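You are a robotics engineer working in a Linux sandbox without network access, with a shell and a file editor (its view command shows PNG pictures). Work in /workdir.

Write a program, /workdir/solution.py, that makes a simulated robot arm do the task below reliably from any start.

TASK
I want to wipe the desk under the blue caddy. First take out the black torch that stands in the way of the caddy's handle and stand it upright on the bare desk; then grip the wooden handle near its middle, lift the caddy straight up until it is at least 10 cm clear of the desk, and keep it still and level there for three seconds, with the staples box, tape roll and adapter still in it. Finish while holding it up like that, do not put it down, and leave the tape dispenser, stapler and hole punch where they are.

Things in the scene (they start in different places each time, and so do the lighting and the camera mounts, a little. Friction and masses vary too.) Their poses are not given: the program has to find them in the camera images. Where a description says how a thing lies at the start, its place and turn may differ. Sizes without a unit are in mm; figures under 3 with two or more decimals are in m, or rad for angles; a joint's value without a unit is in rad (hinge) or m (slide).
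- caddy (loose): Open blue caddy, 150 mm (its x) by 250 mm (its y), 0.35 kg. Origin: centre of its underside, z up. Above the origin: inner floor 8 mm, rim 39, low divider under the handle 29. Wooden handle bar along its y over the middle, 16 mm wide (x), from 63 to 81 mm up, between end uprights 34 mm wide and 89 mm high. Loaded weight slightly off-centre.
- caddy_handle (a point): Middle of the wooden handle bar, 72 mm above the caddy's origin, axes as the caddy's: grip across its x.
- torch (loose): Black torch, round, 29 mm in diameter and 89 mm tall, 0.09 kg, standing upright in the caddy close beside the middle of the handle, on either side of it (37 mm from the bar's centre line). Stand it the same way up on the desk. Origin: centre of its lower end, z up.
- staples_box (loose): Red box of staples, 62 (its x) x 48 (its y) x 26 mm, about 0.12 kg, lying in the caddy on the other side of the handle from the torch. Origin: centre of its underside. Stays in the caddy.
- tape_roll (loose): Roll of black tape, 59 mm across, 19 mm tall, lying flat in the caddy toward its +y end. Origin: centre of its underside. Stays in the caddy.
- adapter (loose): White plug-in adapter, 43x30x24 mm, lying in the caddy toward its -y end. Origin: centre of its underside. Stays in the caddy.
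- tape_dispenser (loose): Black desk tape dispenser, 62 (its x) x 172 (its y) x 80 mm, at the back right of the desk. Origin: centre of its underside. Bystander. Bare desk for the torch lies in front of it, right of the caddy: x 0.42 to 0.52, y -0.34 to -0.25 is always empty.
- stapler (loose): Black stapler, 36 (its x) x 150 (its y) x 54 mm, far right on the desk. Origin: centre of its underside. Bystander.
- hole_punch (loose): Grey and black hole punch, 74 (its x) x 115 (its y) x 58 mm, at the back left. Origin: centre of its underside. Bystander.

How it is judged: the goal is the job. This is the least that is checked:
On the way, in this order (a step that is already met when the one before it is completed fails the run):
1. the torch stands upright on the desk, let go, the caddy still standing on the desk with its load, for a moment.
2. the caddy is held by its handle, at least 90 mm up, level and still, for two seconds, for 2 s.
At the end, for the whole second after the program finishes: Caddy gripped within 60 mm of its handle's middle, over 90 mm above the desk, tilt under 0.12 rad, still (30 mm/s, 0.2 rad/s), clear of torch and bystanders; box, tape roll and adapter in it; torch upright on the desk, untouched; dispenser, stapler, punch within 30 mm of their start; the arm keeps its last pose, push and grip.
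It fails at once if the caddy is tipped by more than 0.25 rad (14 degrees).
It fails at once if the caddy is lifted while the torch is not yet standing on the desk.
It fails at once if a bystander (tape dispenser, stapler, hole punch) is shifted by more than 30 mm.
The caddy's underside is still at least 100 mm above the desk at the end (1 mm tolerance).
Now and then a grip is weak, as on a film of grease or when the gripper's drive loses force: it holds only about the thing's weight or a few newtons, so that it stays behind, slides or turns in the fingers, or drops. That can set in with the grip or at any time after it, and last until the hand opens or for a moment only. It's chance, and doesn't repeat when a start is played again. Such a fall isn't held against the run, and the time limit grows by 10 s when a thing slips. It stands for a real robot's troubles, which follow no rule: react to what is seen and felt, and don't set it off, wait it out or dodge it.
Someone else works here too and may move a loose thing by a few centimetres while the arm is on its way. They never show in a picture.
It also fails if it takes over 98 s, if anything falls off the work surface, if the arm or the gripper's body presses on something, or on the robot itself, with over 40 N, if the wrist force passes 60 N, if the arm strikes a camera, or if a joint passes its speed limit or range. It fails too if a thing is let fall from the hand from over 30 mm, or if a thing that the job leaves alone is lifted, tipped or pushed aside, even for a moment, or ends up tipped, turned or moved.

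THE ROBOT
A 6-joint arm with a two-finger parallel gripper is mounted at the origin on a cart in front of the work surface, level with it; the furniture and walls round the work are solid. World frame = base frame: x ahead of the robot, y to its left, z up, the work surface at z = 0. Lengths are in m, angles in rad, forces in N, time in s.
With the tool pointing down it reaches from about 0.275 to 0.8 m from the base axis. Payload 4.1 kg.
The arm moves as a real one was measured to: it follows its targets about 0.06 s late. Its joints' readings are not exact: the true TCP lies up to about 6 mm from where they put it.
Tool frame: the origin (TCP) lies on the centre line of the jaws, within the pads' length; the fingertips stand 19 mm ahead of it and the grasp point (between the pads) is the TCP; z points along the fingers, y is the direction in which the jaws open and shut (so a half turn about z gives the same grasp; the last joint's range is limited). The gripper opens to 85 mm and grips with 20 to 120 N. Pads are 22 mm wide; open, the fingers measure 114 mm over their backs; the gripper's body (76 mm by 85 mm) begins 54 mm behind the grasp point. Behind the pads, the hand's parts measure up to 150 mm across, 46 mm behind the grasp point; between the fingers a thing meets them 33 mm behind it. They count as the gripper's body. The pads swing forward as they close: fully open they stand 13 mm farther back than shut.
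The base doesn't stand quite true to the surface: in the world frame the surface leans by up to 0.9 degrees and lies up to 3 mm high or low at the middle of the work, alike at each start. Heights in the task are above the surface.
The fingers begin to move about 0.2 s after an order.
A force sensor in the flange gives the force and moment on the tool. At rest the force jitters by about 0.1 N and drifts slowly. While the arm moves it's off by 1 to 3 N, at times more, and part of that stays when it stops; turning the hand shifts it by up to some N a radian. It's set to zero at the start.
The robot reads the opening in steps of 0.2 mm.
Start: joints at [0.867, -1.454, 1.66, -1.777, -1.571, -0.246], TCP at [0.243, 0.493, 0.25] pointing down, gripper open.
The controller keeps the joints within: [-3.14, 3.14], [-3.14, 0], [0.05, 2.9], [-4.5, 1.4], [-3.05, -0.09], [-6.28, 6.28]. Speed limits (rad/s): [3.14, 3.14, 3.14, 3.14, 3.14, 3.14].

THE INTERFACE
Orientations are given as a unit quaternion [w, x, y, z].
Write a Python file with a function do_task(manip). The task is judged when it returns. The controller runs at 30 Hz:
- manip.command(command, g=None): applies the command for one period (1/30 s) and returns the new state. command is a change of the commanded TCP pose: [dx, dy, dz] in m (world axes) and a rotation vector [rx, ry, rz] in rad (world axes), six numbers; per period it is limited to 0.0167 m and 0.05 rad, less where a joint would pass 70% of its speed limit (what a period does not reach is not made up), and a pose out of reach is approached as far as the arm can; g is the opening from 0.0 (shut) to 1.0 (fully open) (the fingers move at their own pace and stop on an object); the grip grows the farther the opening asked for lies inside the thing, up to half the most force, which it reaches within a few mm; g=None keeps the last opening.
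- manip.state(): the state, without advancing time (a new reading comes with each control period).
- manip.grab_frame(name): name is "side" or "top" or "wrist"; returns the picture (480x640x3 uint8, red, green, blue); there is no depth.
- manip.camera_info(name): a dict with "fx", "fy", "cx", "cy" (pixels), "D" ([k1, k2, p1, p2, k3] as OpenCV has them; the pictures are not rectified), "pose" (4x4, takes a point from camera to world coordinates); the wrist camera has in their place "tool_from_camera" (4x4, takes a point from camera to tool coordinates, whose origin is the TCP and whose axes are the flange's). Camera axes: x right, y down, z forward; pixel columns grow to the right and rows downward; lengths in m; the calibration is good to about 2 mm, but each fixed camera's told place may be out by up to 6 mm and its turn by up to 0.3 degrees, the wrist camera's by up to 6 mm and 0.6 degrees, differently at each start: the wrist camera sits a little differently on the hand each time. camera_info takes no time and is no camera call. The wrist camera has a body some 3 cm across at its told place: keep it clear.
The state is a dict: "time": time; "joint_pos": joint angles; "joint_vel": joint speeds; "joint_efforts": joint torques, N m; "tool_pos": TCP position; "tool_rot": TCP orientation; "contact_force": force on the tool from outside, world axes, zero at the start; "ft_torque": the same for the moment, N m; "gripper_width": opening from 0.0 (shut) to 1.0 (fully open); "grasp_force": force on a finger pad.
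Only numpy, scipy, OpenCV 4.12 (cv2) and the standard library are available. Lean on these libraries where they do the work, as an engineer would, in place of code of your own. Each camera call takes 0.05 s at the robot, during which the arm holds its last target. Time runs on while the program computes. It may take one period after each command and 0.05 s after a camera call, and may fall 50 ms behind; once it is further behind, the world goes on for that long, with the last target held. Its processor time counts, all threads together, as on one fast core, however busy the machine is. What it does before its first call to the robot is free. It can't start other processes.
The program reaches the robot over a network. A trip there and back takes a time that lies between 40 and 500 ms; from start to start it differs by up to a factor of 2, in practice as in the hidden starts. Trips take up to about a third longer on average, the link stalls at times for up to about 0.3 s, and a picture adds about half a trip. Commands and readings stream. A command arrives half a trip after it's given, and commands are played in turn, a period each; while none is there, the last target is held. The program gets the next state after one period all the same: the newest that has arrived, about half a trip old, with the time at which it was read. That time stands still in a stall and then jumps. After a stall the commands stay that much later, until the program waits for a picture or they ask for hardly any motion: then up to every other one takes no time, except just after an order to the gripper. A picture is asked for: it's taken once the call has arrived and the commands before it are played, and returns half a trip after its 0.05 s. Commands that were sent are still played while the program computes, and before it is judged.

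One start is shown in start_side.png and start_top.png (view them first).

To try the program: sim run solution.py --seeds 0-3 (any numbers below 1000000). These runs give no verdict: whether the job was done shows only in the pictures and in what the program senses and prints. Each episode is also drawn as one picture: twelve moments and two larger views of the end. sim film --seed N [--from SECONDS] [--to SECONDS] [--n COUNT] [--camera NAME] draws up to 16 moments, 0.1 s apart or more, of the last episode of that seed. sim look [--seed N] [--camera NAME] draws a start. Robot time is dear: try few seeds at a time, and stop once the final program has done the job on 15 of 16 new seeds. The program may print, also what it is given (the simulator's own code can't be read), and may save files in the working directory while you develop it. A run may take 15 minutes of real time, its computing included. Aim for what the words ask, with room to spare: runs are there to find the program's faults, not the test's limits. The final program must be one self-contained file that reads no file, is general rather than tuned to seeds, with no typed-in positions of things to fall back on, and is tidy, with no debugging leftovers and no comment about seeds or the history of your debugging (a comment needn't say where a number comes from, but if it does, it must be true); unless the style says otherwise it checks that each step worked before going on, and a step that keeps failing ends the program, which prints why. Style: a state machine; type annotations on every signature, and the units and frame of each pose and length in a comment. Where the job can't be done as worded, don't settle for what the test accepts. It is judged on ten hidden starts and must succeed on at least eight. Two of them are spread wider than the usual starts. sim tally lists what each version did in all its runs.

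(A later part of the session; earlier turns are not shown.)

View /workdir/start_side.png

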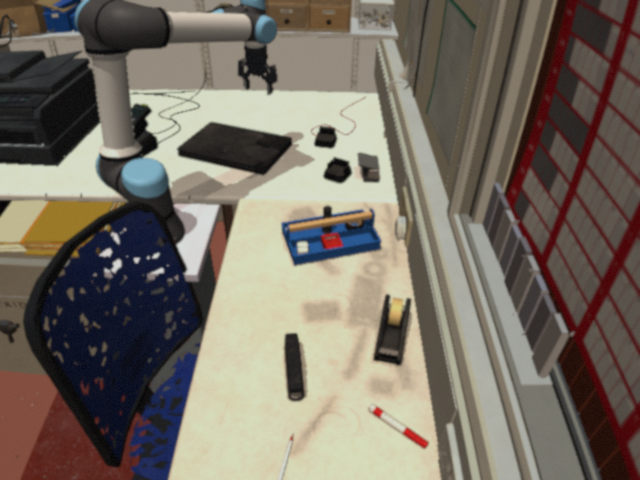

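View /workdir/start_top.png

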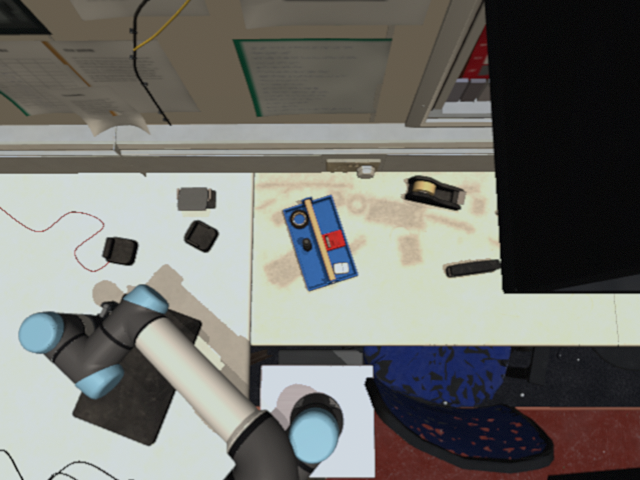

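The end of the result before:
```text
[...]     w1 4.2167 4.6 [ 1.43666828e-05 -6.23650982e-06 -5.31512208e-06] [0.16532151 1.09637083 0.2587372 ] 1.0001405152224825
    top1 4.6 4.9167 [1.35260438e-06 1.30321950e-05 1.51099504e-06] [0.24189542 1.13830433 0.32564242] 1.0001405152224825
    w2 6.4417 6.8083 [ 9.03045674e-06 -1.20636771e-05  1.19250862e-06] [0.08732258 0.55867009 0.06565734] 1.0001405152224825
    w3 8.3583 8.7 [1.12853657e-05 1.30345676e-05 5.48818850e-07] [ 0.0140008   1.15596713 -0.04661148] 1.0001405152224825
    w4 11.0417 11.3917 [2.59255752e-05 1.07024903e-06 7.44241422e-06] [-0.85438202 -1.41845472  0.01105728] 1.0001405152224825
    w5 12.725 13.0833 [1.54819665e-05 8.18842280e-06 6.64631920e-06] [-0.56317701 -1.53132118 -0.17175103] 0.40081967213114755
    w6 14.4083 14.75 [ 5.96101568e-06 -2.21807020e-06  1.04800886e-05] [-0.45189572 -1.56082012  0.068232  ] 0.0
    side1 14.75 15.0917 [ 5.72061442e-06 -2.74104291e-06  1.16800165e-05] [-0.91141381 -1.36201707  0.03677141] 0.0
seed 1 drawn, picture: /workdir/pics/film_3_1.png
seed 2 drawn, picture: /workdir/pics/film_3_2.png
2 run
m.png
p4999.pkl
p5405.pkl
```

```bash
cd /workdir; python3 -c "
import cv2,numpy as np,pickle
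for f in ('p5405','p4999'):
  info,sh=pickle.load(open(f'd/{f}.pkl','rb'));print(info['wrist'])
  I=[s[2][...,::-1] for s in sh if s[1] in('w1','w2','w3','w4','w5','w6')]
  cv2.imwrite(f'd/{f}.png',np.vstack([np.hstack(I[:3]),np.hstack(I[3:])]))"
```

View /workdir/d/p5405.png

View /workdir/d/p4999.png

View /workdir/pics/film_3_1.png

```text
{'fx': 421.5334729519176, 'fy': 421.5334729519176, 'cx': 315.55380693023693, 'cy': 241.65749035287877, 'D': array([-0.0664457,  0.       ,  0.       ,  0.       ,  0.       ]), 'tool_from_camera': array([[-3.69375705e-04, -9.50211163e-01, -3.11606498e-01,
         8.03994959e-02],
       [ 9.99999183e-01,  3.02352504e-05, -1.27758978e-03,
         1.51910283e-02],
       [ 1.22340157e-03, -3.11606716e-01,  9.50210376e-01,
        -1.23813387e-01],
       [ 0.00000000e+00,  0.00000000e+00,  0.00000000e+00,
         1.00000000e+00]])}
{'fx': 421.5334729519176, 'fy': 421.5334729519176, 'cx': 315.55380693023693, 'cy': 241.65749035287877, 'D': array([-0.0664457,  0.       ,  0.       ,  0.       ,  0.       ]), 'tool_from_camera': array([[-3.69375705e-04, -9.50211163e-01, -3.11606498e-01,
         8.03954987e-02],
       [ 9.99999183e-01,  3.02352504e-05, -1.27758978e-03,
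         1.51889963e-02],
       [ 1.22340157e-03, -3.11606716e-01,  9.50210376e-01,
        -1.23816862e-01],
       [ 0.00000000e+00,  0.00000000e+00,  0.00000000e+00,
         1.00000000e+00]])}
```

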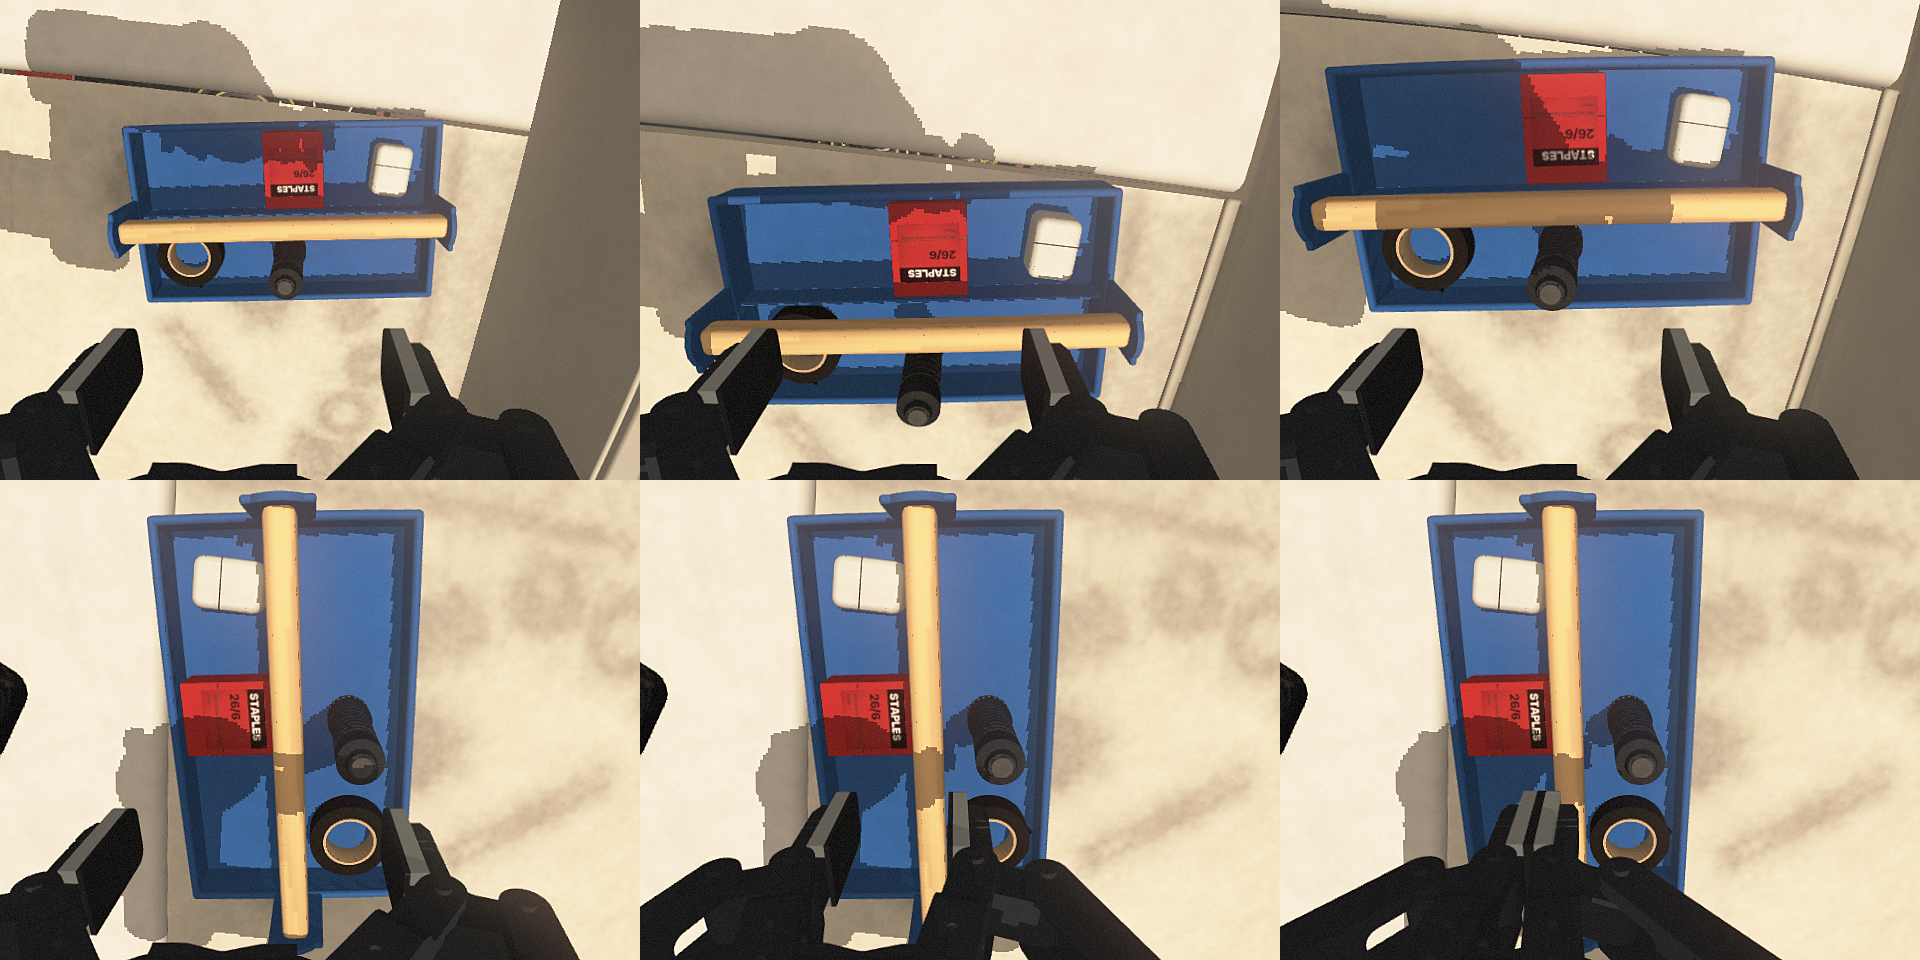

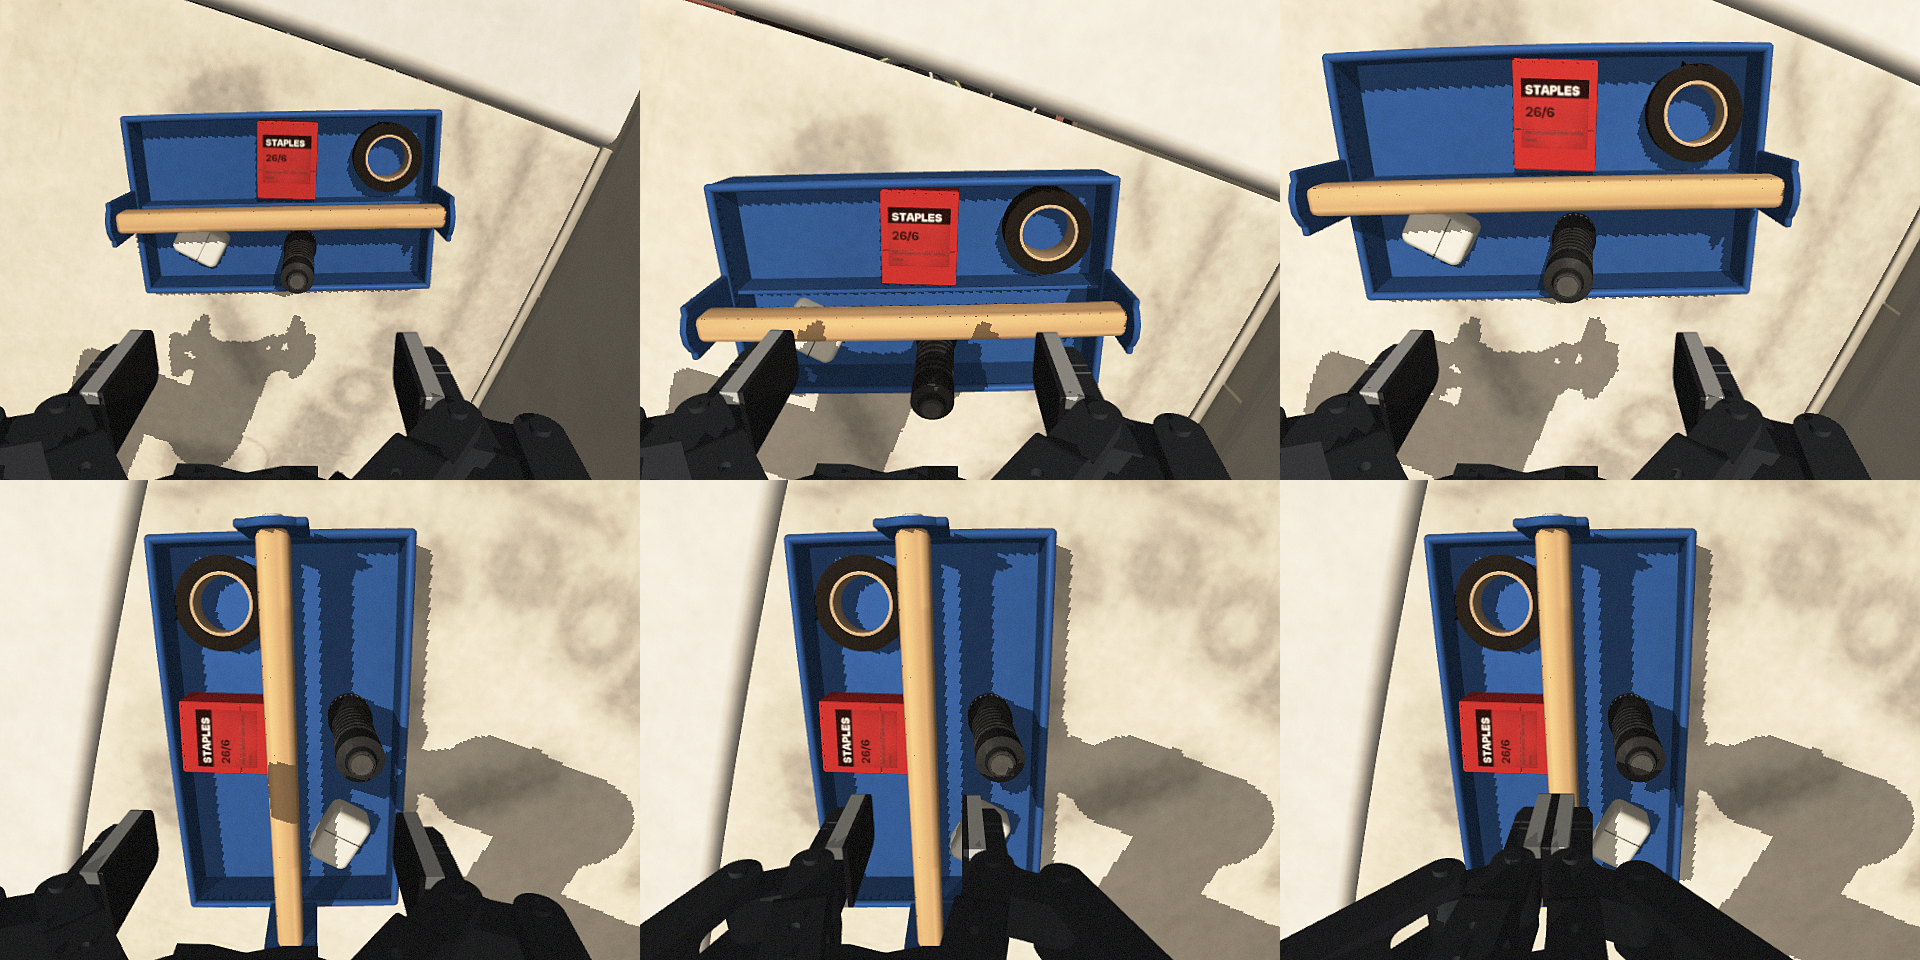

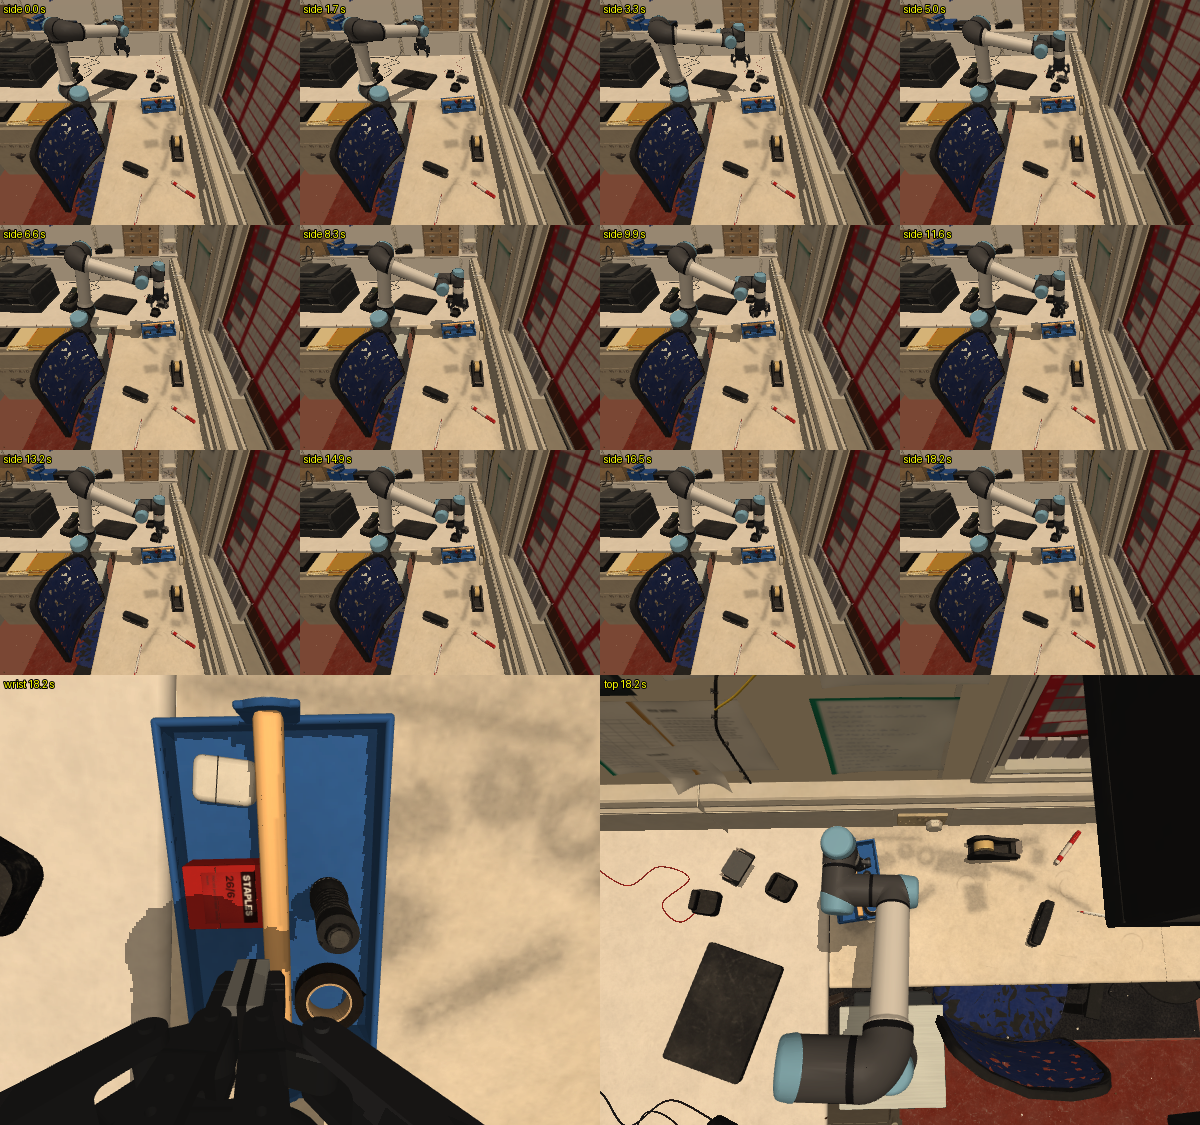

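```bash
cd /workdir; python3 -c "
import cv2,numpy as np,pickle
rows=[]
for f in ('p5405','p4999'):
  info,sh=pickle.load(open(f'd/{f}.pkl','rb'));D={s[1]:s[2][...,::-1] for s in sh}
  z=lambda im,x,y,w,h,g=1:cv2.resize((255*(im[y:y+h,x:x+w]/255.)**g).astype(np.uint8),(int(w*480/h),480),interpolation=cv2.INTER_CUBIC)
  rows.append(np.hstack([D['w0'],z(D['w4'],310,200,90,120,.6),z(D['w1'],50,315,130,160,.6),z(D['w1'],360,315,110,160,.6)]))
cv2.imwrite('d/m.png',np.vstack(rows))"
```

View /workdir/d/m.png

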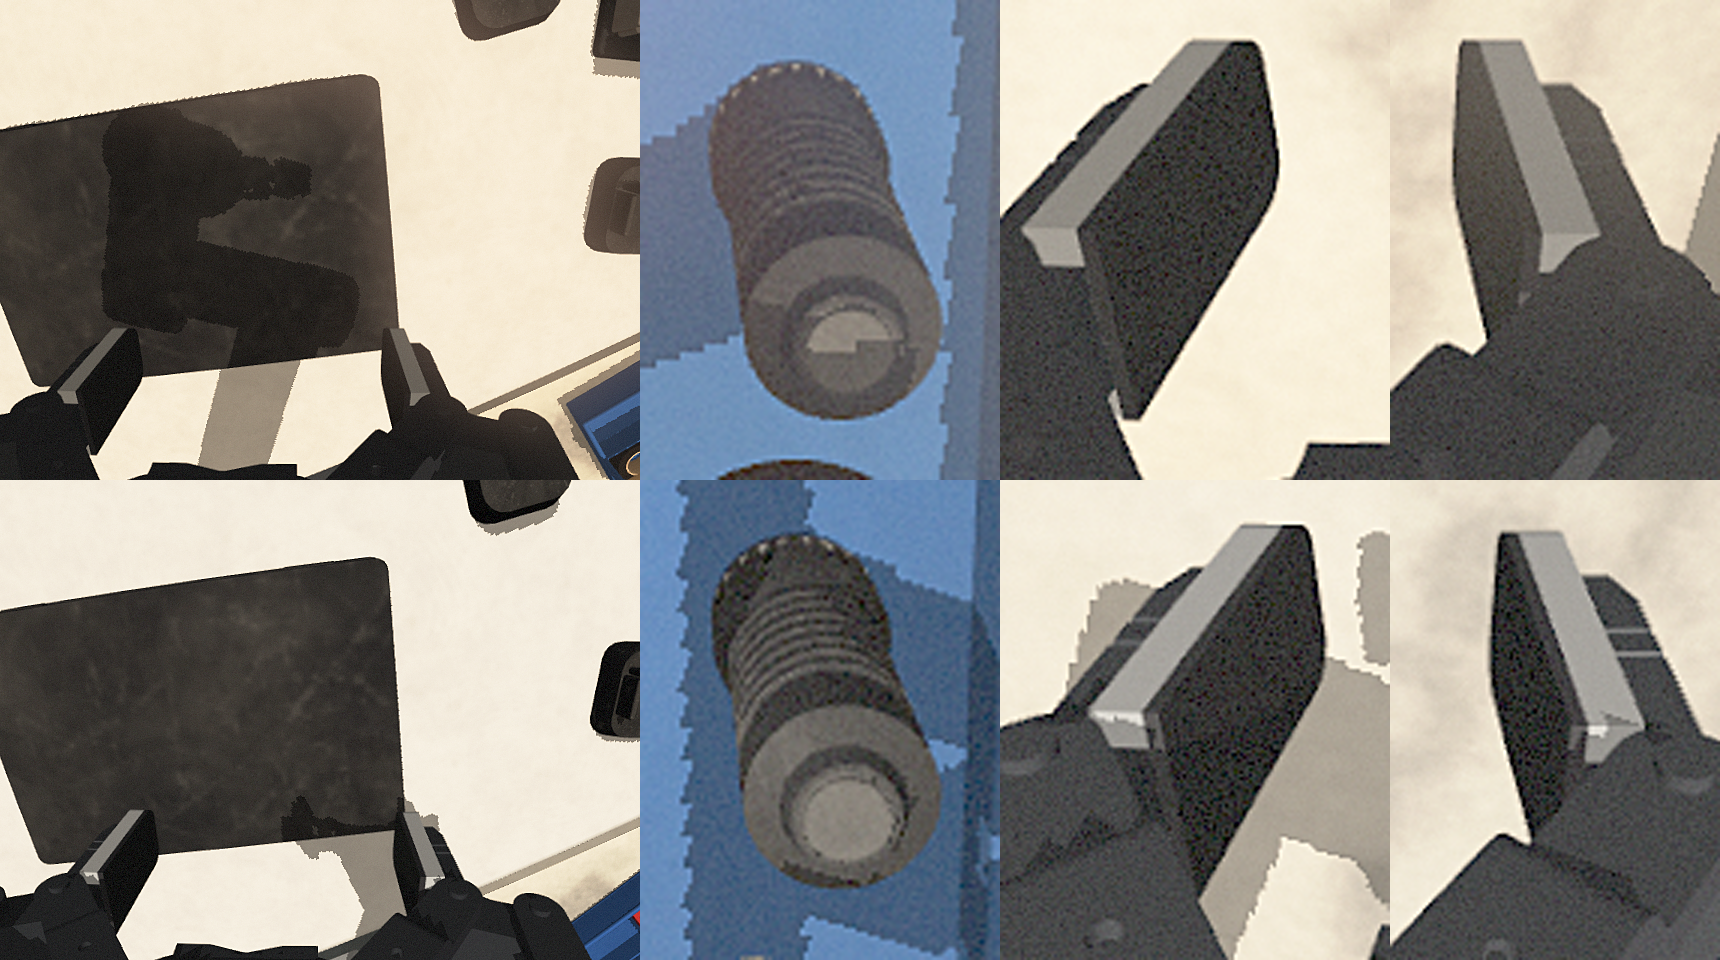

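```bash
cd /workdir; cat > vis.py <<'E'
"""Take the torch out of the desk caddy, stand it on the desk, then lift the caddy and hold it.

Units: lengths in m, angles in rad, forces in N, times in s, image positions in pixels (px).
Frames: world (robot base, z up), tool (origin at the TCP, z along the fingers, y across the
jaws), camera (x right, y down, z ahead), and each thing's own frame as the task describes it.
A pose is a 4x4 matrix that takes points from a thing's frame to the world frame, unless its
comment names other frames.
"""
from __future__ import annotations

from collections import Counter
from dataclasses import dataclass
from enum import Enum, auto
from itertools import product
from typing import Any, Callable, Sequence

import cv2
import numpy as np
from scipy.optimize import least_squares
from scipy.spatial.transform import Rotation

Array = np.ndarray
UP = np.array([0.0, 0.0, 1.0])  # world frame

# Caddy, m, caddy frame.
TRAY_HALF_X, TRAY_HALF_Y = 0.075, 0.125
FLOOR_Z, RIM_Z, HANDLE_Z, UPRIGHT_Z = 0.008, 0.039, 0.072, 0.089
TORCH_SLOT_X = 0.037
# Torch, m, torch frame.
TORCH_RADIUS, TORCH_LENGTH = 0.0145, 0.089
# Hand, m, tool frame.
JAW_SPAN = 0.085
PAD_HALF_WIDTH, PAD_LENGTH = 0.011, 0.037
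TIP_SHUT_Z, TIP_OPEN_Z = 0.019, 0.006


# ---------------------------------------------------------------- geometry

def make_pose(position: Sequence[float], rotation: Rotation) -> Array:
    """Pose from a position (m) and a rotation, both given in the pose's outer frame."""
    pose = np.eye(4)
    pose[:3, :3], pose[:3, 3] = rotation.as_matrix(), position
    return pose


def level_pose(position: Sequence[float], yaw: float = 0.0) -> Array:
    """Pose of an upright thing at `position` (m, world), turned by `yaw` about world z."""
    return make_pose(position, Rotation.from_euler("z", yaw))


def down_pose(position: Sequence[float], yaw: float) -> Array:
    """Tool pose pointing down at `position` (m, world), its x (camera side) heading `yaw`."""
    return make_pose(position, Rotation.from_euler("xz", [np.pi, yaw]))


def transform(pose: Array, points: Any) -> Array:
    """Points (m) taken from the pose's inner frame to its outer frame."""
    return np.asarray(points) @ pose[:3, :3].T + pose[:3, 3]


def nudged(pose: Array, change: Array) -> Array:
    """The pose shifted by change[:3] (m) and turned by change[3:] (rad) along its own axes."""
    return pose @ make_pose(change[:3], Rotation.from_rotvec(change[3:]))


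def heading(vector: Array) -> float:
    """Angle of a world vector about world z."""
    return float(np.arctan2(vector[1], vector[0]))


def tilt(pose: Array) -> float:
    """Angle between a pose's z axis and world z."""
    return float(np.arccos(np.clip(pose[2, 2], -1.0, 1.0)))


def box(xs: Sequence[float], ys: Sequence[float], zs: Sequence[float]) -> Array:
    """Corners of a box from its limits (m, frame of the thing it belongs to)."""
    return np.array(list(product(xs, ys, zs)))


def turned(profile: Sequence[tuple[float, float]]) -> Array:
    """Vertices of a round body about z from (radius, z) pairs (m, the body's frame)."""
    angles = np.linspace(0.0, 2 * np.pi, 24, endpoint=False)
    return np.array([(r * np.cos(a), r * np.sin(a), z) for r, z in profile for a in angles])


# ---------------------------------------------------------------- vision

@dataclass(frozen=True)
class Part:
    """A convex piece of a thing, and the colour classes expected either side of its outline."""
    vertices: Array  # m, the thing's frame
    inside: str
    outside: str
    samples: int


TRAY = Part(box((-TRAY_HALF_X, TRAY_HALF_X), (-TRAY_HALF_Y, TRAY_HALF_Y), (0.002, RIM_Z - 0.001)),
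            "blue", "light", 140)
BAR = Part(np.vstack([box((-0.008, 0.008), (-0.118, 0.118), (0.066, 0.078)),
                      box((-0.005, 0.005), (-0.118, 0.118), (0.063, 0.081))]), "light", "blue", 80)
CADDY = (TRAY, BAR)
TORCH = (Part(turned([(TORCH_RADIUS, 0.0), (TORCH_RADIUS, 0.018), (0.0125, 0.085),
                      (0.006, TORCH_LENGTH)]), "dark", "not_dark", 70),)
OPEN_PADS = tuple(
    Part(box((-PAD_HALF_WIDTH, PAD_HALF_WIDTH), (side * JAW_SPAN / 2, side * (JAW_SPAN / 2 + 0.0015)),
             (TIP_OPEN_Z - PAD_LENGTH, TIP_OPEN_Z)), "black", "not_black", 60) for side in (-1, 1))


def ramp(values: Array, low: float, high: float) -> Array:
    return np.clip((values - low) / (high - low), 0.0, 1.0)


def classify(image: Array) -> dict[str, Array]:
    """Per-pixel membership (0 to 1) of each colour class."""
    red, green, blue = cv2.split(cv2.GaussianBlur(image, (3, 3), 0).astype(np.float32))
    brightest = np.maximum(np.maximum(red, green), blue)
    value = brightest / np.percentile(brightest[::8, ::8], 95)
    is_blue = ramp((blue - red) / (blue + red + 20), 0.10, 0.22)
    is_red = ramp((red - green) / (red + green + 20), 0.25, 0.35)
    neutral = (1 - is_blue) * (1 - is_red)
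    dark = neutral * (1 - ramp(value, 0.36, 0.48))
    black = neutral * (1 - ramp(value, 0.22, 0.36))
    return {"blue": is_blue, "red": is_red, "light": neutral - dark,
            "dark": dark, "not_dark": 1 - dark, "black": black, "not_black": 1 - black}


@dataclass
class Fit:
    pose: Array     # thing to world
    support: float  # share of the visible outline that lies on a matching edge


class View:
    """One picture with its camera model."""

    def __init__(self, image: Array, info: dict[str, Any], pose: Array) -> None:
        self.image = image
        self.pose = pose  # camera to world
        self.matrix = np.array([[info["fx"], 0, info["cx"]], [0, info["fy"], info["cy"]], [0, 0, 1]])
        self.distortion = np.asarray(info["D"], float)
        self.colours = classify(image)
        self.visible = np.ones(image.shape[:2], np.float32)

    def project(self, points: Array) -> Array:
        """Pixels of world points (m)."""
        local = transform(np.linalg.inv(self.pose), points)
        zero = np.zeros(3)
        return cv2.projectPoints(local, zero, zero, self.matrix, self.distortion)[0][:, 0]

    def on_plane(self, pixels: Array, z: float) -> Array:
        """World points (m) where the pixels' rays meet the level plane at world height z (m)."""
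        flat = cv2.undistortPoints(np.asarray(pixels, float).reshape(-1, 1, 2), self.matrix,
                                   self.distortion)[:, 0]
        rays = np.c_[flat, np.ones(len(flat))] @ self.pose[:3, :3].T
        return self.pose[:3, 3] + rays * ((z - self.pose[2, 3]) / rays[:, 2:])

    def silhouette(self, points: Array) -> Array:
        """Mask of the convex body with these world vertices (m)."""
        hull = cv2.convexHull(self.project(points).round().astype(np.int32))
        return cv2.fillConvexPoly(np.zeros(self.visible.shape, np.uint8), hull, 1) > 0

    def hide_hand(self, tool: Array, opening: float) -> None:
        """Leave out of all fits the pixels covered by the hand at pose `tool`, `opening` m wide."""
        inner = opening / 2 - 0.001
        tip = TIP_SHUT_Z + 0.001 - (TIP_SHUT_Z - TIP_OPEN_Z) * (opening / JAW_SPAN) ** 3
        for side in (-1, 1):
            pad = box((-0.012, 0.012), (side * inner, side * (inner + 0.012)), (tip - PAD_LENGTH, tip))
            links = np.vstack([
                box((-0.016, 0.016), (side * inner, side * (inner + 0.028)), (tip - 0.034,)),
                box((-0.021, 0.021), (side * 0.01, side * 0.075), (-0.055,))])
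            for piece in (pad, links):
                self.visible[self.silhouette(transform(tool, piece))] = 0

    def sample(self, layer: Array, pixels: Array) -> Array:
        """A layer's values at a 2-D array of pixels; zero outside the picture."""
        return cv2.remap(layer, pixels.astype(np.float32), None, cv2.INTER_LINEAR)

    def outline(self, part: Part, pose: Array) -> tuple[Array, Array, Array]:
        """Points along a part's visible outline: (m in its frame, pixels, outward image normals)."""
        local = transform(np.linalg.inv(self.pose) @ pose, part.vertices)
        flat = (local[:, :2] / local[:, 2:]).astype(np.float32)
        ring = cv2.convexHull(flat, returnPoints=False)[:, 0]
        ring = np.r_[ring, ring[0]]
        sides = np.diff(flat[ring], axis=0)
        lengths = np.linalg.norm(sides, axis=1)
        ends = np.r_[0.0, np.cumsum(lengths)]
        along = (np.arange(part.samples) + 0.5) / part.samples * ends[-1]
        points = np.stack([np.interp(along, ends, axis) for axis in part.vertices[ring].T], axis=1)
        side = np.searchsorted(ends, along) - 1
        normals = sides[side, ::-1] * (1, -1) / lengths[side, None]
        return points, self.project(transform(pose, points)), normals

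    def edge_match(self, part: Part, pixels: Array, normals: Array) -> Array:
        """How well (0 to 1) each of pixels[i, j] fits the part's edge with normal normals[i]."""
        step = 2.0 * normals[:, None]
        return (self.sample(self.colours[part.inside], pixels - step)
                * self.sample(self.colours[part.outside], pixels + step)
                * self.sample(self.visible, pixels + step))

    def best_shift(self, parts: Sequence[Part], pose: Array, reach: int) -> Array:
        """The image shift (px), within `reach` px, that best lays the outline on matching edges."""
        steps = np.arange(-reach, reach + 1, 3.0)
        shifts = np.stack(np.meshgrid(steps, steps), axis=-1).reshape(-1, 2)
        score = np.zeros(len(shifts))
        for part in parts:
            _, pixels, normals = self.outline(part, pose)
            score += self.edge_match(part, pixels[:, None] + shifts, normals).sum(axis=0)
        return shifts[np.argmax(score)]

    def find_edges(self, part: Part, pose: Array, shift: Array, reach: int) -> tuple[Array, ...]:
        """Matching edges within `reach` px of the shifted outline.

        Returns the outline points that have one (m, part's frame), the edges' pixels, their
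        normals, and for each outline point in plain view whether it has one.
        """
        points, pixels, normals = self.outline(part, pose)
        pixels = pixels + shift
        offsets = np.arange(-reach - 3, reach + 3.1, 0.5)
        match = self.edge_match(part, pixels[:, None] + normals[:, None] * offsets[:, None], normals)
        peak = offsets[np.argmax(match * (1 - 0.3 * np.abs(offsets) / reach), axis=1)]
        weights = match * (np.abs(offsets - peak[:, None]) <= 4)
        offset = weights @ offsets / (weights.sum(axis=1) + 1e-6)
        seen = self.sample(self.visible, pixels[:, None])[:, 0] > 0.9
        found = seen & (weights.max(axis=1) > 0.4) & (np.abs(offset) <= reach)
        return points[found], (pixels + normals * offset[:, None])[found], normals[found], found[seen]

    def fit(self, parts: Sequence[Part], guess: Array, spread: Sequence[float], reach: int) -> Fit:
        """Fit a thing's outline, looking within `reach` px of where the pose `guess` puts it.

        `spread` is how far the guess may be out along (m) and about (rad) the thing's own three
        axes; zero pins that freedom.
        """
        scale = np.asarray(spread, float)
        state = np.zeros(6)
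        shift = self.best_shift(parts, guess, reach)
        for search in (12, 7, 4, 2):
            pose = nudged(guess, state * scale)
            points, edges, normals, found = map(np.concatenate, zip(
                *(self.find_edges(part, pose, shift, search) for part in parts)))
            if len(points) < 12:
                return Fit(guess, 0.0)

            def residuals(trial: Array) -> Array:
                pixels = self.project(transform(nudged(guess, trial * scale), points))
                return np.r_[np.sum((pixels - edges) * normals, axis=1), trial]

            state = least_squares(residuals, state, loss="soft_l1", f_scale=0.7, ftol=1e-3,
                                  max_nfev=12).x
            shift = np.zeros(2)
        return Fit(nudged(guess, state * scale), float(found.mean()))


def rough_caddy(view: View) -> Array | None:
    """Caddy pose from the blue patch on the desk whose size fits the tray best."""
    blue = (view.colours["blue"] > 0.5).astype(np.uint8)
    gap = int(0.03 * view.matrix[0, 0] / view.pose[2, 3]) | 1  # px; bridges the handle
    blue = cv2.morphologyEx(blue, cv2.MORPH_CLOSE, np.ones((gap, gap), np.uint8))
    best, best_error = None, 0.09  # m, summed over width and length
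    for contour in cv2.findContours(blue, cv2.RETR_EXTERNAL, cv2.CHAIN_APPROX_SIMPLE)[0]:
        if cv2.contourArea(contour) < 1500:
            continue
        rim = view.on_plane(contour[:, 0], RIM_Z)[:, :2].astype(np.float32)
        centre, (width, length), degrees = cv2.minAreaRect(rim)
        if width > length:
            width, length, degrees = length, width, degrees + 90
        error = abs(width - 2 * TRAY_HALF_X) + abs(length - 2 * TRAY_HALF_Y)
        if error < best_error:
            best, best_error = level_pose((*centre, 0.0), np.radians(degrees)), error
    return best
E
cat > t1.py <<'E'
from vis import *
import pickle,time
np.set_printoptions(precision=1,suppress=True)
def tp(s): return make_pose(s['tool_pos'],Rotation.from_quat(np.roll(s['tool_rot'],-1)))
def draw(im,v,parts,pose,c):
    for p in parts:
        for q in v.outline(p,pose)[1]: cv2.circle(im,tuple((q*16).astype(int)),12,c,-1,cv2.LINE_AA,4)
if __name__=='__main__':
  for f in ('p5405','p4999'):
    info,sh=pickle.load(open(f'd/{f}.pkl','rb'));D={s[1]:s for s in sh}
    v=View(D['top'][2],info['top'],info['top']['pose']); c=rough_caddy(v); print('top',c[:3,3]*1e3,np.degrees(heading(c[:,0])))
    M=info['wrist']['tool_from_camera']
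    for k in ('w4','w3','w2','w1'):
        v=View(D[k][2],info['wrist'],M); t=time.time(); F=v.fit(OPEN_PADS,np.eye(4),[.006]*3+[0,0,.01],30)
        print(k,'pads',F.pose[:3,3]*1e3,Rotation.from_matrix(F.pose[:3,:3]).as_rotvec()*57,F.support,time.time()-t)
    M2=np.linalg.inv(F.pose)@M; out=[]
    for k in ('w1','w2','w3','w4','w5','w6'):
        T=tp(D[k][3]); t=time.time(); v=View(D[k][2],info['wrist'],T@M2); v.hide_hand(T,D[k][3]['gripper_width']*.085)
        C=v.fit(CADDY,c,[.03,.03,.01,0,0,.1],45); t=time.time()-t
        Ts=[v.fit(TORCH,C.pose@level_pose((s*.037,0,.008)),[.03,.03,0,0,0,0],45) for s in(-1,1)]; Tt=max(Ts,key=lambda f:f.support)
        print(k,C.pose[:3,3]*1e3,round(np.degrees(heading(C.pose[:,0])),2),round(C.support,2),round(t,3),'torch',Tt.pose[:3,3]*1e3,(np.linalg.inv(C.pose)@Tt.pose)[:3,3]*1e3,[round(x.support,2) for x in Ts])
        im=D[k][2][...,::-1].copy(); im[v.visible==0,1]+=50; draw(im,v,CADDY,C.pose,(0,0,255)); draw(im,v,TORCH,Tt.pose,(0,255,0)); draw(im,v,OPEN_PADS,T,(255,0,255)); out.append(im)
    cv2.imwrite(f'd/{f}.png',np.vstack([np.hstack(out[:3]),np.hstack(out[3:])]))
E
python3 t1.py
```

View /workdir/d/p5405.png

```text
top [537.3 110.7   0. ] 97.87456130981447
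w4 pads [-1.3 -4.5 -2.8] [ 0.   0.  -0.1] 0.6333333333333333 0.02021169662475586
w3 pads [-1.2 -4.4 -2.9] [ 0.   0.  -0.1] 0.7166666666666667 0.015486478805541992
w2 pads [-1.3 -4.5 -2.8] [ 0.  0. -0.] 0.7166666666666667 0.01578998565673828
w1 pads [-1.2 -4.5 -2.9] [ 0.   0.  -0.1] 0.7166666666666667 0.015603780746459961
w1 [535.  103.6  -2.8] 99.11 0.82 0.023 torch [543.4  69.1   5.2] [-35.4  -2.8   8. ] [0.74, 0.39]
w2 [536.1 104.2  -2. ] 99.43 0.62 0.023 torch [544.7  38.1   6. ] [-66.6   2.3   8. ] [0.67, 0.17]
w3 [535.  104.4  -2.1] 99.07 0.81 0.027 torch [543.8  70.2   5.9] [-35.2  -3.4   8. ] [0.54, 0.0]
w4 [535.5 106.3  -1.8] 98.87 0.83 0.025 torch [545.3  70.8   6.2] [-36.5  -4.2   8. ] [0.71, 0.0]
w5 [545.  107.8  -2.8] 98.92 0.63 0.023 torch [544.7  70.7   5.2] [-36.6   6.1   8. ] [0.67, 0.17]
w6 [545.  107.8  -2.6] 98.9 0.66 0.024 torch [544.8  70.7   5.4] [-36.6   6.    8. ] [0.67, 0.17]
top [496.8  62.    0. ] 108.4973258972168
w4 pads [-3.2  0.4 -1.3] [0.  0.  0.4] 0.6916666666666667 0.017039775848388672
w3 pads [-3.5  0.3 -1. ] [0.  0.  0.3] 0.6916666666666667 0.017864465713500977
w2 pads [-3.5  0.3 -1. ] [0.  0.  0.5] 0.6916666666666667 0.017561912536621094
w1 pads [-3.5  0.3 -1.1] [0.  0.  0.3] 0.7 0.016795873641967773
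w1 [487.4  62.5  -1.6] 109.9 0.85 0.028 torch [512.4  29.2   6.4] [-39.8 -12.2   8. ] [0.9, 0.2]
w2 [488.1  61.9  -2.4] 109.98 0.8 0.026 torch [512.8  30.8   5.6] [-37.6 -12.6   8. ] [0.49, 0.19]
w3 [486.9  62.4  -1.4] 109.9 0.88 0.028 torch [512.1  29.5   6.6] [-39.5 -12.4   8. ] [0.73, 0.24]
w4 [515.1  72.7  -1.4] 109.74 0.62 0.03 torch [513.7  29.4   6.6] [-40.2  16.    8. ] [0.64, 0.0]
w5 [486.8  62.6  -1.2] 109.75 0.83 0.028 torch [513.8  29.5   6.8] [-40.3 -14.2   8. ] [0.63, 0.0]
w6 [595.1 101.6  -1. ] 109.88 0.65 0.033 torch [569.1 119.5   7. ] [25.8 18.4  8. ] [0.0, 0.31]
```

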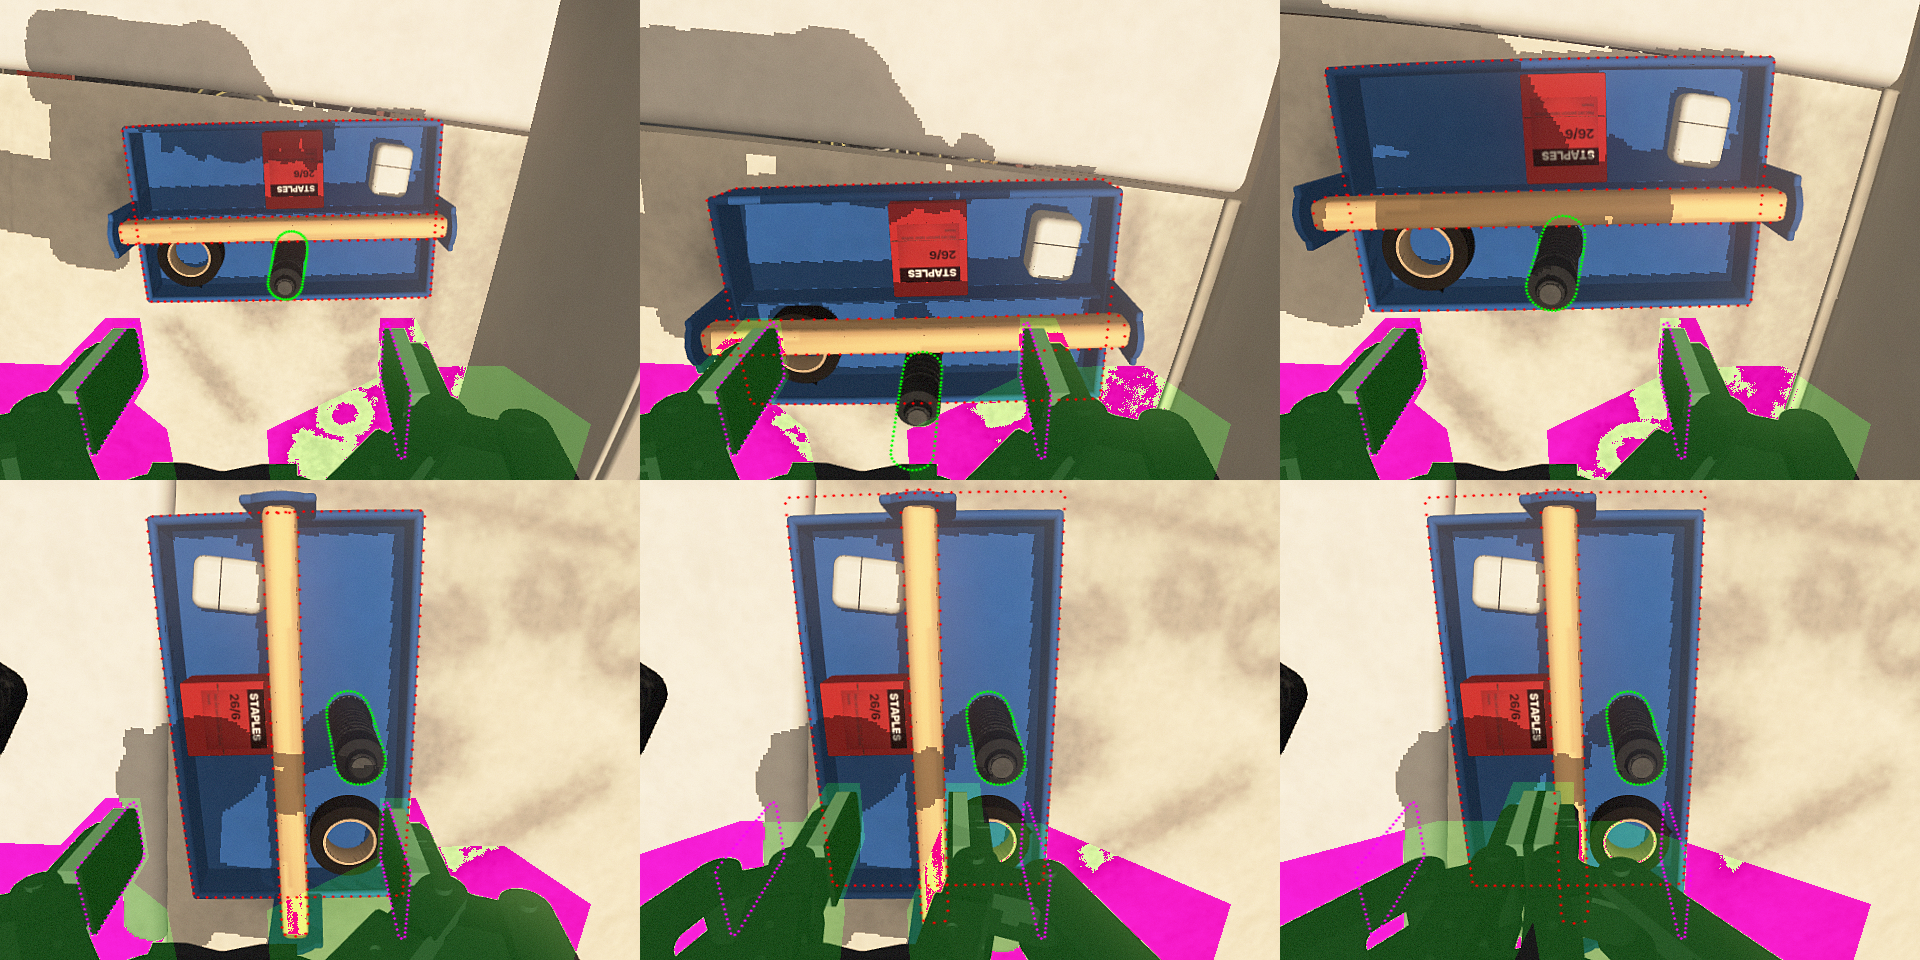

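```bash
cd /workdir; python3 - <<'E'
s=open('vis.py').read()
a=s.index('    def edge_match'); b=s.index('def rough_caddy')
s=s[:a]+'''    def edge_match(self, part: Part, pixels: Array, normals: Array, slack: float) -> Array:
        """How well (0 to 1) pixels[i, j] fits the part's edge with normals[i], within `slack` px."""
        step = slack * normals[:, None]
        return (self.sample(self.colours[part.inside], pixels - step)
                * self.sample(self.colours[part.outside], pixels + step))

    def slide(self, parts: Sequence[Part], pose: Array, reach: float) -> Array:
        """The pose slid up to `reach` m along world x and y to where its outline fits best."""
        steps = np.linspace(-reach, reach, 2 * int(np.ceil(reach / 0.002)) + 1)
        shifts = np.stack(np.meshgrid(steps, steps), axis=-1).reshape(-1, 2)
        score = -np.linalg.norm(shifts, axis=1) / reach
        for part in parts:
            points, pixels, normals = self.outline(part, pose)
            slopes = np.stack([(self.project(transform(pose, points) + 0.01 * axis) - pixels) / 0.01
                               for axis in np.eye(3)[:2]], axis=1)  # px per m
            trials = pixels[:, None] + shifts @ slopes
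            seen = self.sample(self.visible, trials)
            score += np.sum(seen * self.edge_match(part, trials, normals, 3.5) + 0.3 * (1 - seen), axis=0)
        return level_pose((*shifts[np.argmax(score)], 0.0)) @ pose

    def find_edges(self, part: Part, pose: Array, reach: int) -> tuple[Array, Array, Array, Array]:
        """Matching edges within `reach` px of a part's outline.

        Returns the outline points that have one (m, part's frame), the edges' pixels, their
        normals, and for each outline point in plain view whether it has one.
        """
        points, pixels, normals = self.outline(part, pose)
        offsets = np.arange(-reach - 3, reach + 3.1, 0.5)
        trials = pixels[:, None] + normals[:, None] * offsets[:, None]
        match = self.edge_match(part, trials, normals, 2.0) * self.sample(self.visible, trials)
        peak = offsets[np.argmax(match * (1 - 0.3 * np.abs(offsets) / reach), axis=1)]
        weights = match * (np.abs(offsets - peak[:, None]) <= 4)
        offset = weights @ offsets / (weights.sum(axis=1) + 1e-6)
        seen = self.sample(self.visible, pixels[:, None])[:, 0] > 0.9
        found = seen & (weights.max(axis=1) > 0.4) & (np.abs(offset) <= reach)
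        return points[found], (pixels + normals * offset[:, None])[found], normals[found], found[seen]

    def refine(self, parts: Sequence[Part], guess: Array, spread: Sequence[float]) -> Fit:
        """Fit a thing's outline to the edges near where the pose `guess` puts it.

        `spread` is how far the guess may be out along (m) and about (rad) the thing's own three
        axes; zero pins that freedom.
        """
        state = np.zeros(6)
        for reach in (12, 7, 4, 3):
            pose = nudged(guess, state * spread)
            points, edges, normals, found = map(np.concatenate, zip(
                *(self.find_edges(part, pose, reach) for part in parts)))
            if len(points) < 15:
                return Fit(guess, 0.0)

            def residuals(trial: Array) -> Array:
                pixels = self.project(transform(nudged(guess, trial * spread), points))
                return np.r_[np.sum((pixels - edges) * normals, axis=1), trial]

            state = least_squares(residuals, state, loss="soft_l1", f_scale=0.7, ftol=1e-3,
                                  max_nfev=12).x
        return Fit(nudged(guess, state * spread), float(found.mean()))

    def locate(self, parts: Sequence[Part], guess: Array, spread: Sequence[float], reach: float) -> Fit:
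        """Search for a thing within `reach` m (world x and y) of the pose `guess`, and fit it."""
        fit = self.refine(parts, self.slide(parts, guess, reach), spread)
        again = self.refine(parts, self.slide(parts, fit.pose, reach), spread)
        return max(fit, again, key=lambda candidate: candidate.support)


'''+s[b:]
s=s.replace('''box((-0.016, 0.016), (side * inner, side * (inner + 0.028)), (tip - 0.034,)),
                box((-0.021, 0.021), (side * 0.01, side * 0.075), (-0.055,))])''','''box((-0.014, 0.014), (side * inner, side * (inner + 0.024)), (tip - PAD_LENGTH,)),
                box((-0.019, 0.019), (side * 0.015, side * 0.07), (-0.065,))])''')
open('vis.py','w').write(s)
s=open('t1.py').read()
s=s.replace('v.fit(OPEN_PADS,np.eye(4),[.006]*3+[0,0,.01],30)','v.locate(OPEN_PADS,np.eye(4),[.006]*3+[0,0,.01],.01)').replace('v.fit(CADDY,c,[.03,.03,.01,0,0,.1],45)','v.locate(CADDY,c,[.01,.01,.01,0,0,.1],.04)').replace('v.fit(TORCH','v.locate(TORCH').replace('[.03,.03,0,0,0,0],45','[.01,.01,0,0,0,0],.03').replace('im[v.visible==0,1]+=50','im[v.visible==0,1]//=2')
s+='''    im=cv2.resize(D['w1'][2][310:470,50:450,::-1],None,fx=4,fy=4,interpolation=cv2.INTER_CUBIC); v=View(D['w1'][2],info['wrist'],M2)
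    for p in OPEN_PADS:
        for q in v.outline(p,np.eye(4))[1]: cv2.circle(im,tuple(((q-(50,310)+.5)*4).astype(int)),2,(0,0,255),-1)
    cv2.imwrite(f'd/{f}z.png',im)
'''
open('t1.py','w').write(s)
E
python3 t1.py
```

View /workdir/d/p5405z.png

```text
top [537.3 110.7   0. ] 97.87456130981447
w4 pads [-1.3 -4.5 -2.8] [ 0.  0. -0.] 0.65 0.02553391456604004
w3 pads [-1.3 -4.4 -2.9] [ 0.  0. -0.] 0.7333333333333333 0.023526430130004883
w2 pads [-1.3 -4.5 -2.8] [ 0.  0. -0.] 0.725 0.025295257568359375
w1 pads [-1.2 -4.5 -2.9] [ 0.   0.  -0.1] 0.7416666666666667 0.024183273315429688
w1 [534.9 103.6  -2.8] 99.13 0.83 0.045 torch [543.3  69.1   5.2] [-35.4  -2.8   8. ] [0.8, 0.41]
w2 [536.  104.2  -2.1] 99.45 0.66 0.045 torch [544.9  71.3   5.9] [-33.9  -3.3   8. ] [0.64, 0.63]
w3 [534.9 104.4  -2.1] 99.09 0.82 0.044 torch [543.9  70.1   5.9] [-35.3  -3.4   8. ] [0.77, 0.37]
w4 [535.4 106.2  -1.4] 98.92 0.83 0.043 torch [545.4  70.9   6.6] [-36.4  -4.4   8. ] [0.84, 0.0]
w5 [535.5 106.3  -2.2] 98.95 0.79 0.044 torch [544.9  70.8   5.8] [-36.5  -3.7   8. ] [0.89, 0.0]
w6 [535.7 106.3  -2.6] 98.96 0.81 0.047 torch [544.6  70.7   5.4] [-36.6  -3.2   8. ] [0.91, 0.0]
top [496.8  62.    0. ] 108.4973258972168
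w4 pads [-3.2  0.4 -1.2] [0.  0.  0.4] 0.7 0.02639317512512207
w3 pads [-3.5  0.3 -1. ] [0.  0.  0.4] 0.7 0.02295970916748047
w2 pads [-3.6  0.4 -1.1] [0.  0.  0.6] 0.7166666666666667 0.023488759994506836
w1 pads [-3.5  0.3 -1.1] [0.  0.  0.3] 0.7 0.02430891990661621
w1 [487.4  62.5  -1.5] 109.9 0.87 0.046 torch [512.4  28.9   6.5] [-40.1 -12.1   8. ] [1.0, 0.33]
w2 [488.2  61.9  -2.5] 109.99 0.81 0.048 torch [512.8  30.8   5.5] [-37.6 -12.5   8. ] [0.63, 0.63]
w3 [486.9  62.4  -1.4] 109.9 0.89 0.05 torch [512.2  29.2   6.6] [-39.9 -12.5   8. ] [0.96, 0.21]
w4 [486.8  62.6  -1.1] 109.73 0.85 0.047 torch [513.7  29.4   6.9] [-40.3 -14.1   8. ] [0.86, 0.0]
w5 [486.8  62.6  -1.2] 109.73 0.83 0.05 torch [513.7  29.4   6.8] [-40.3 -14.1   8. ] [0.86, 0.0]
w6 [487.   62.4  -1.4] 109.86 0.84 0.048 torch [513.7  29.3   6.6] [-40.3 -13.9   8. ] [0.84, 0.0]
```

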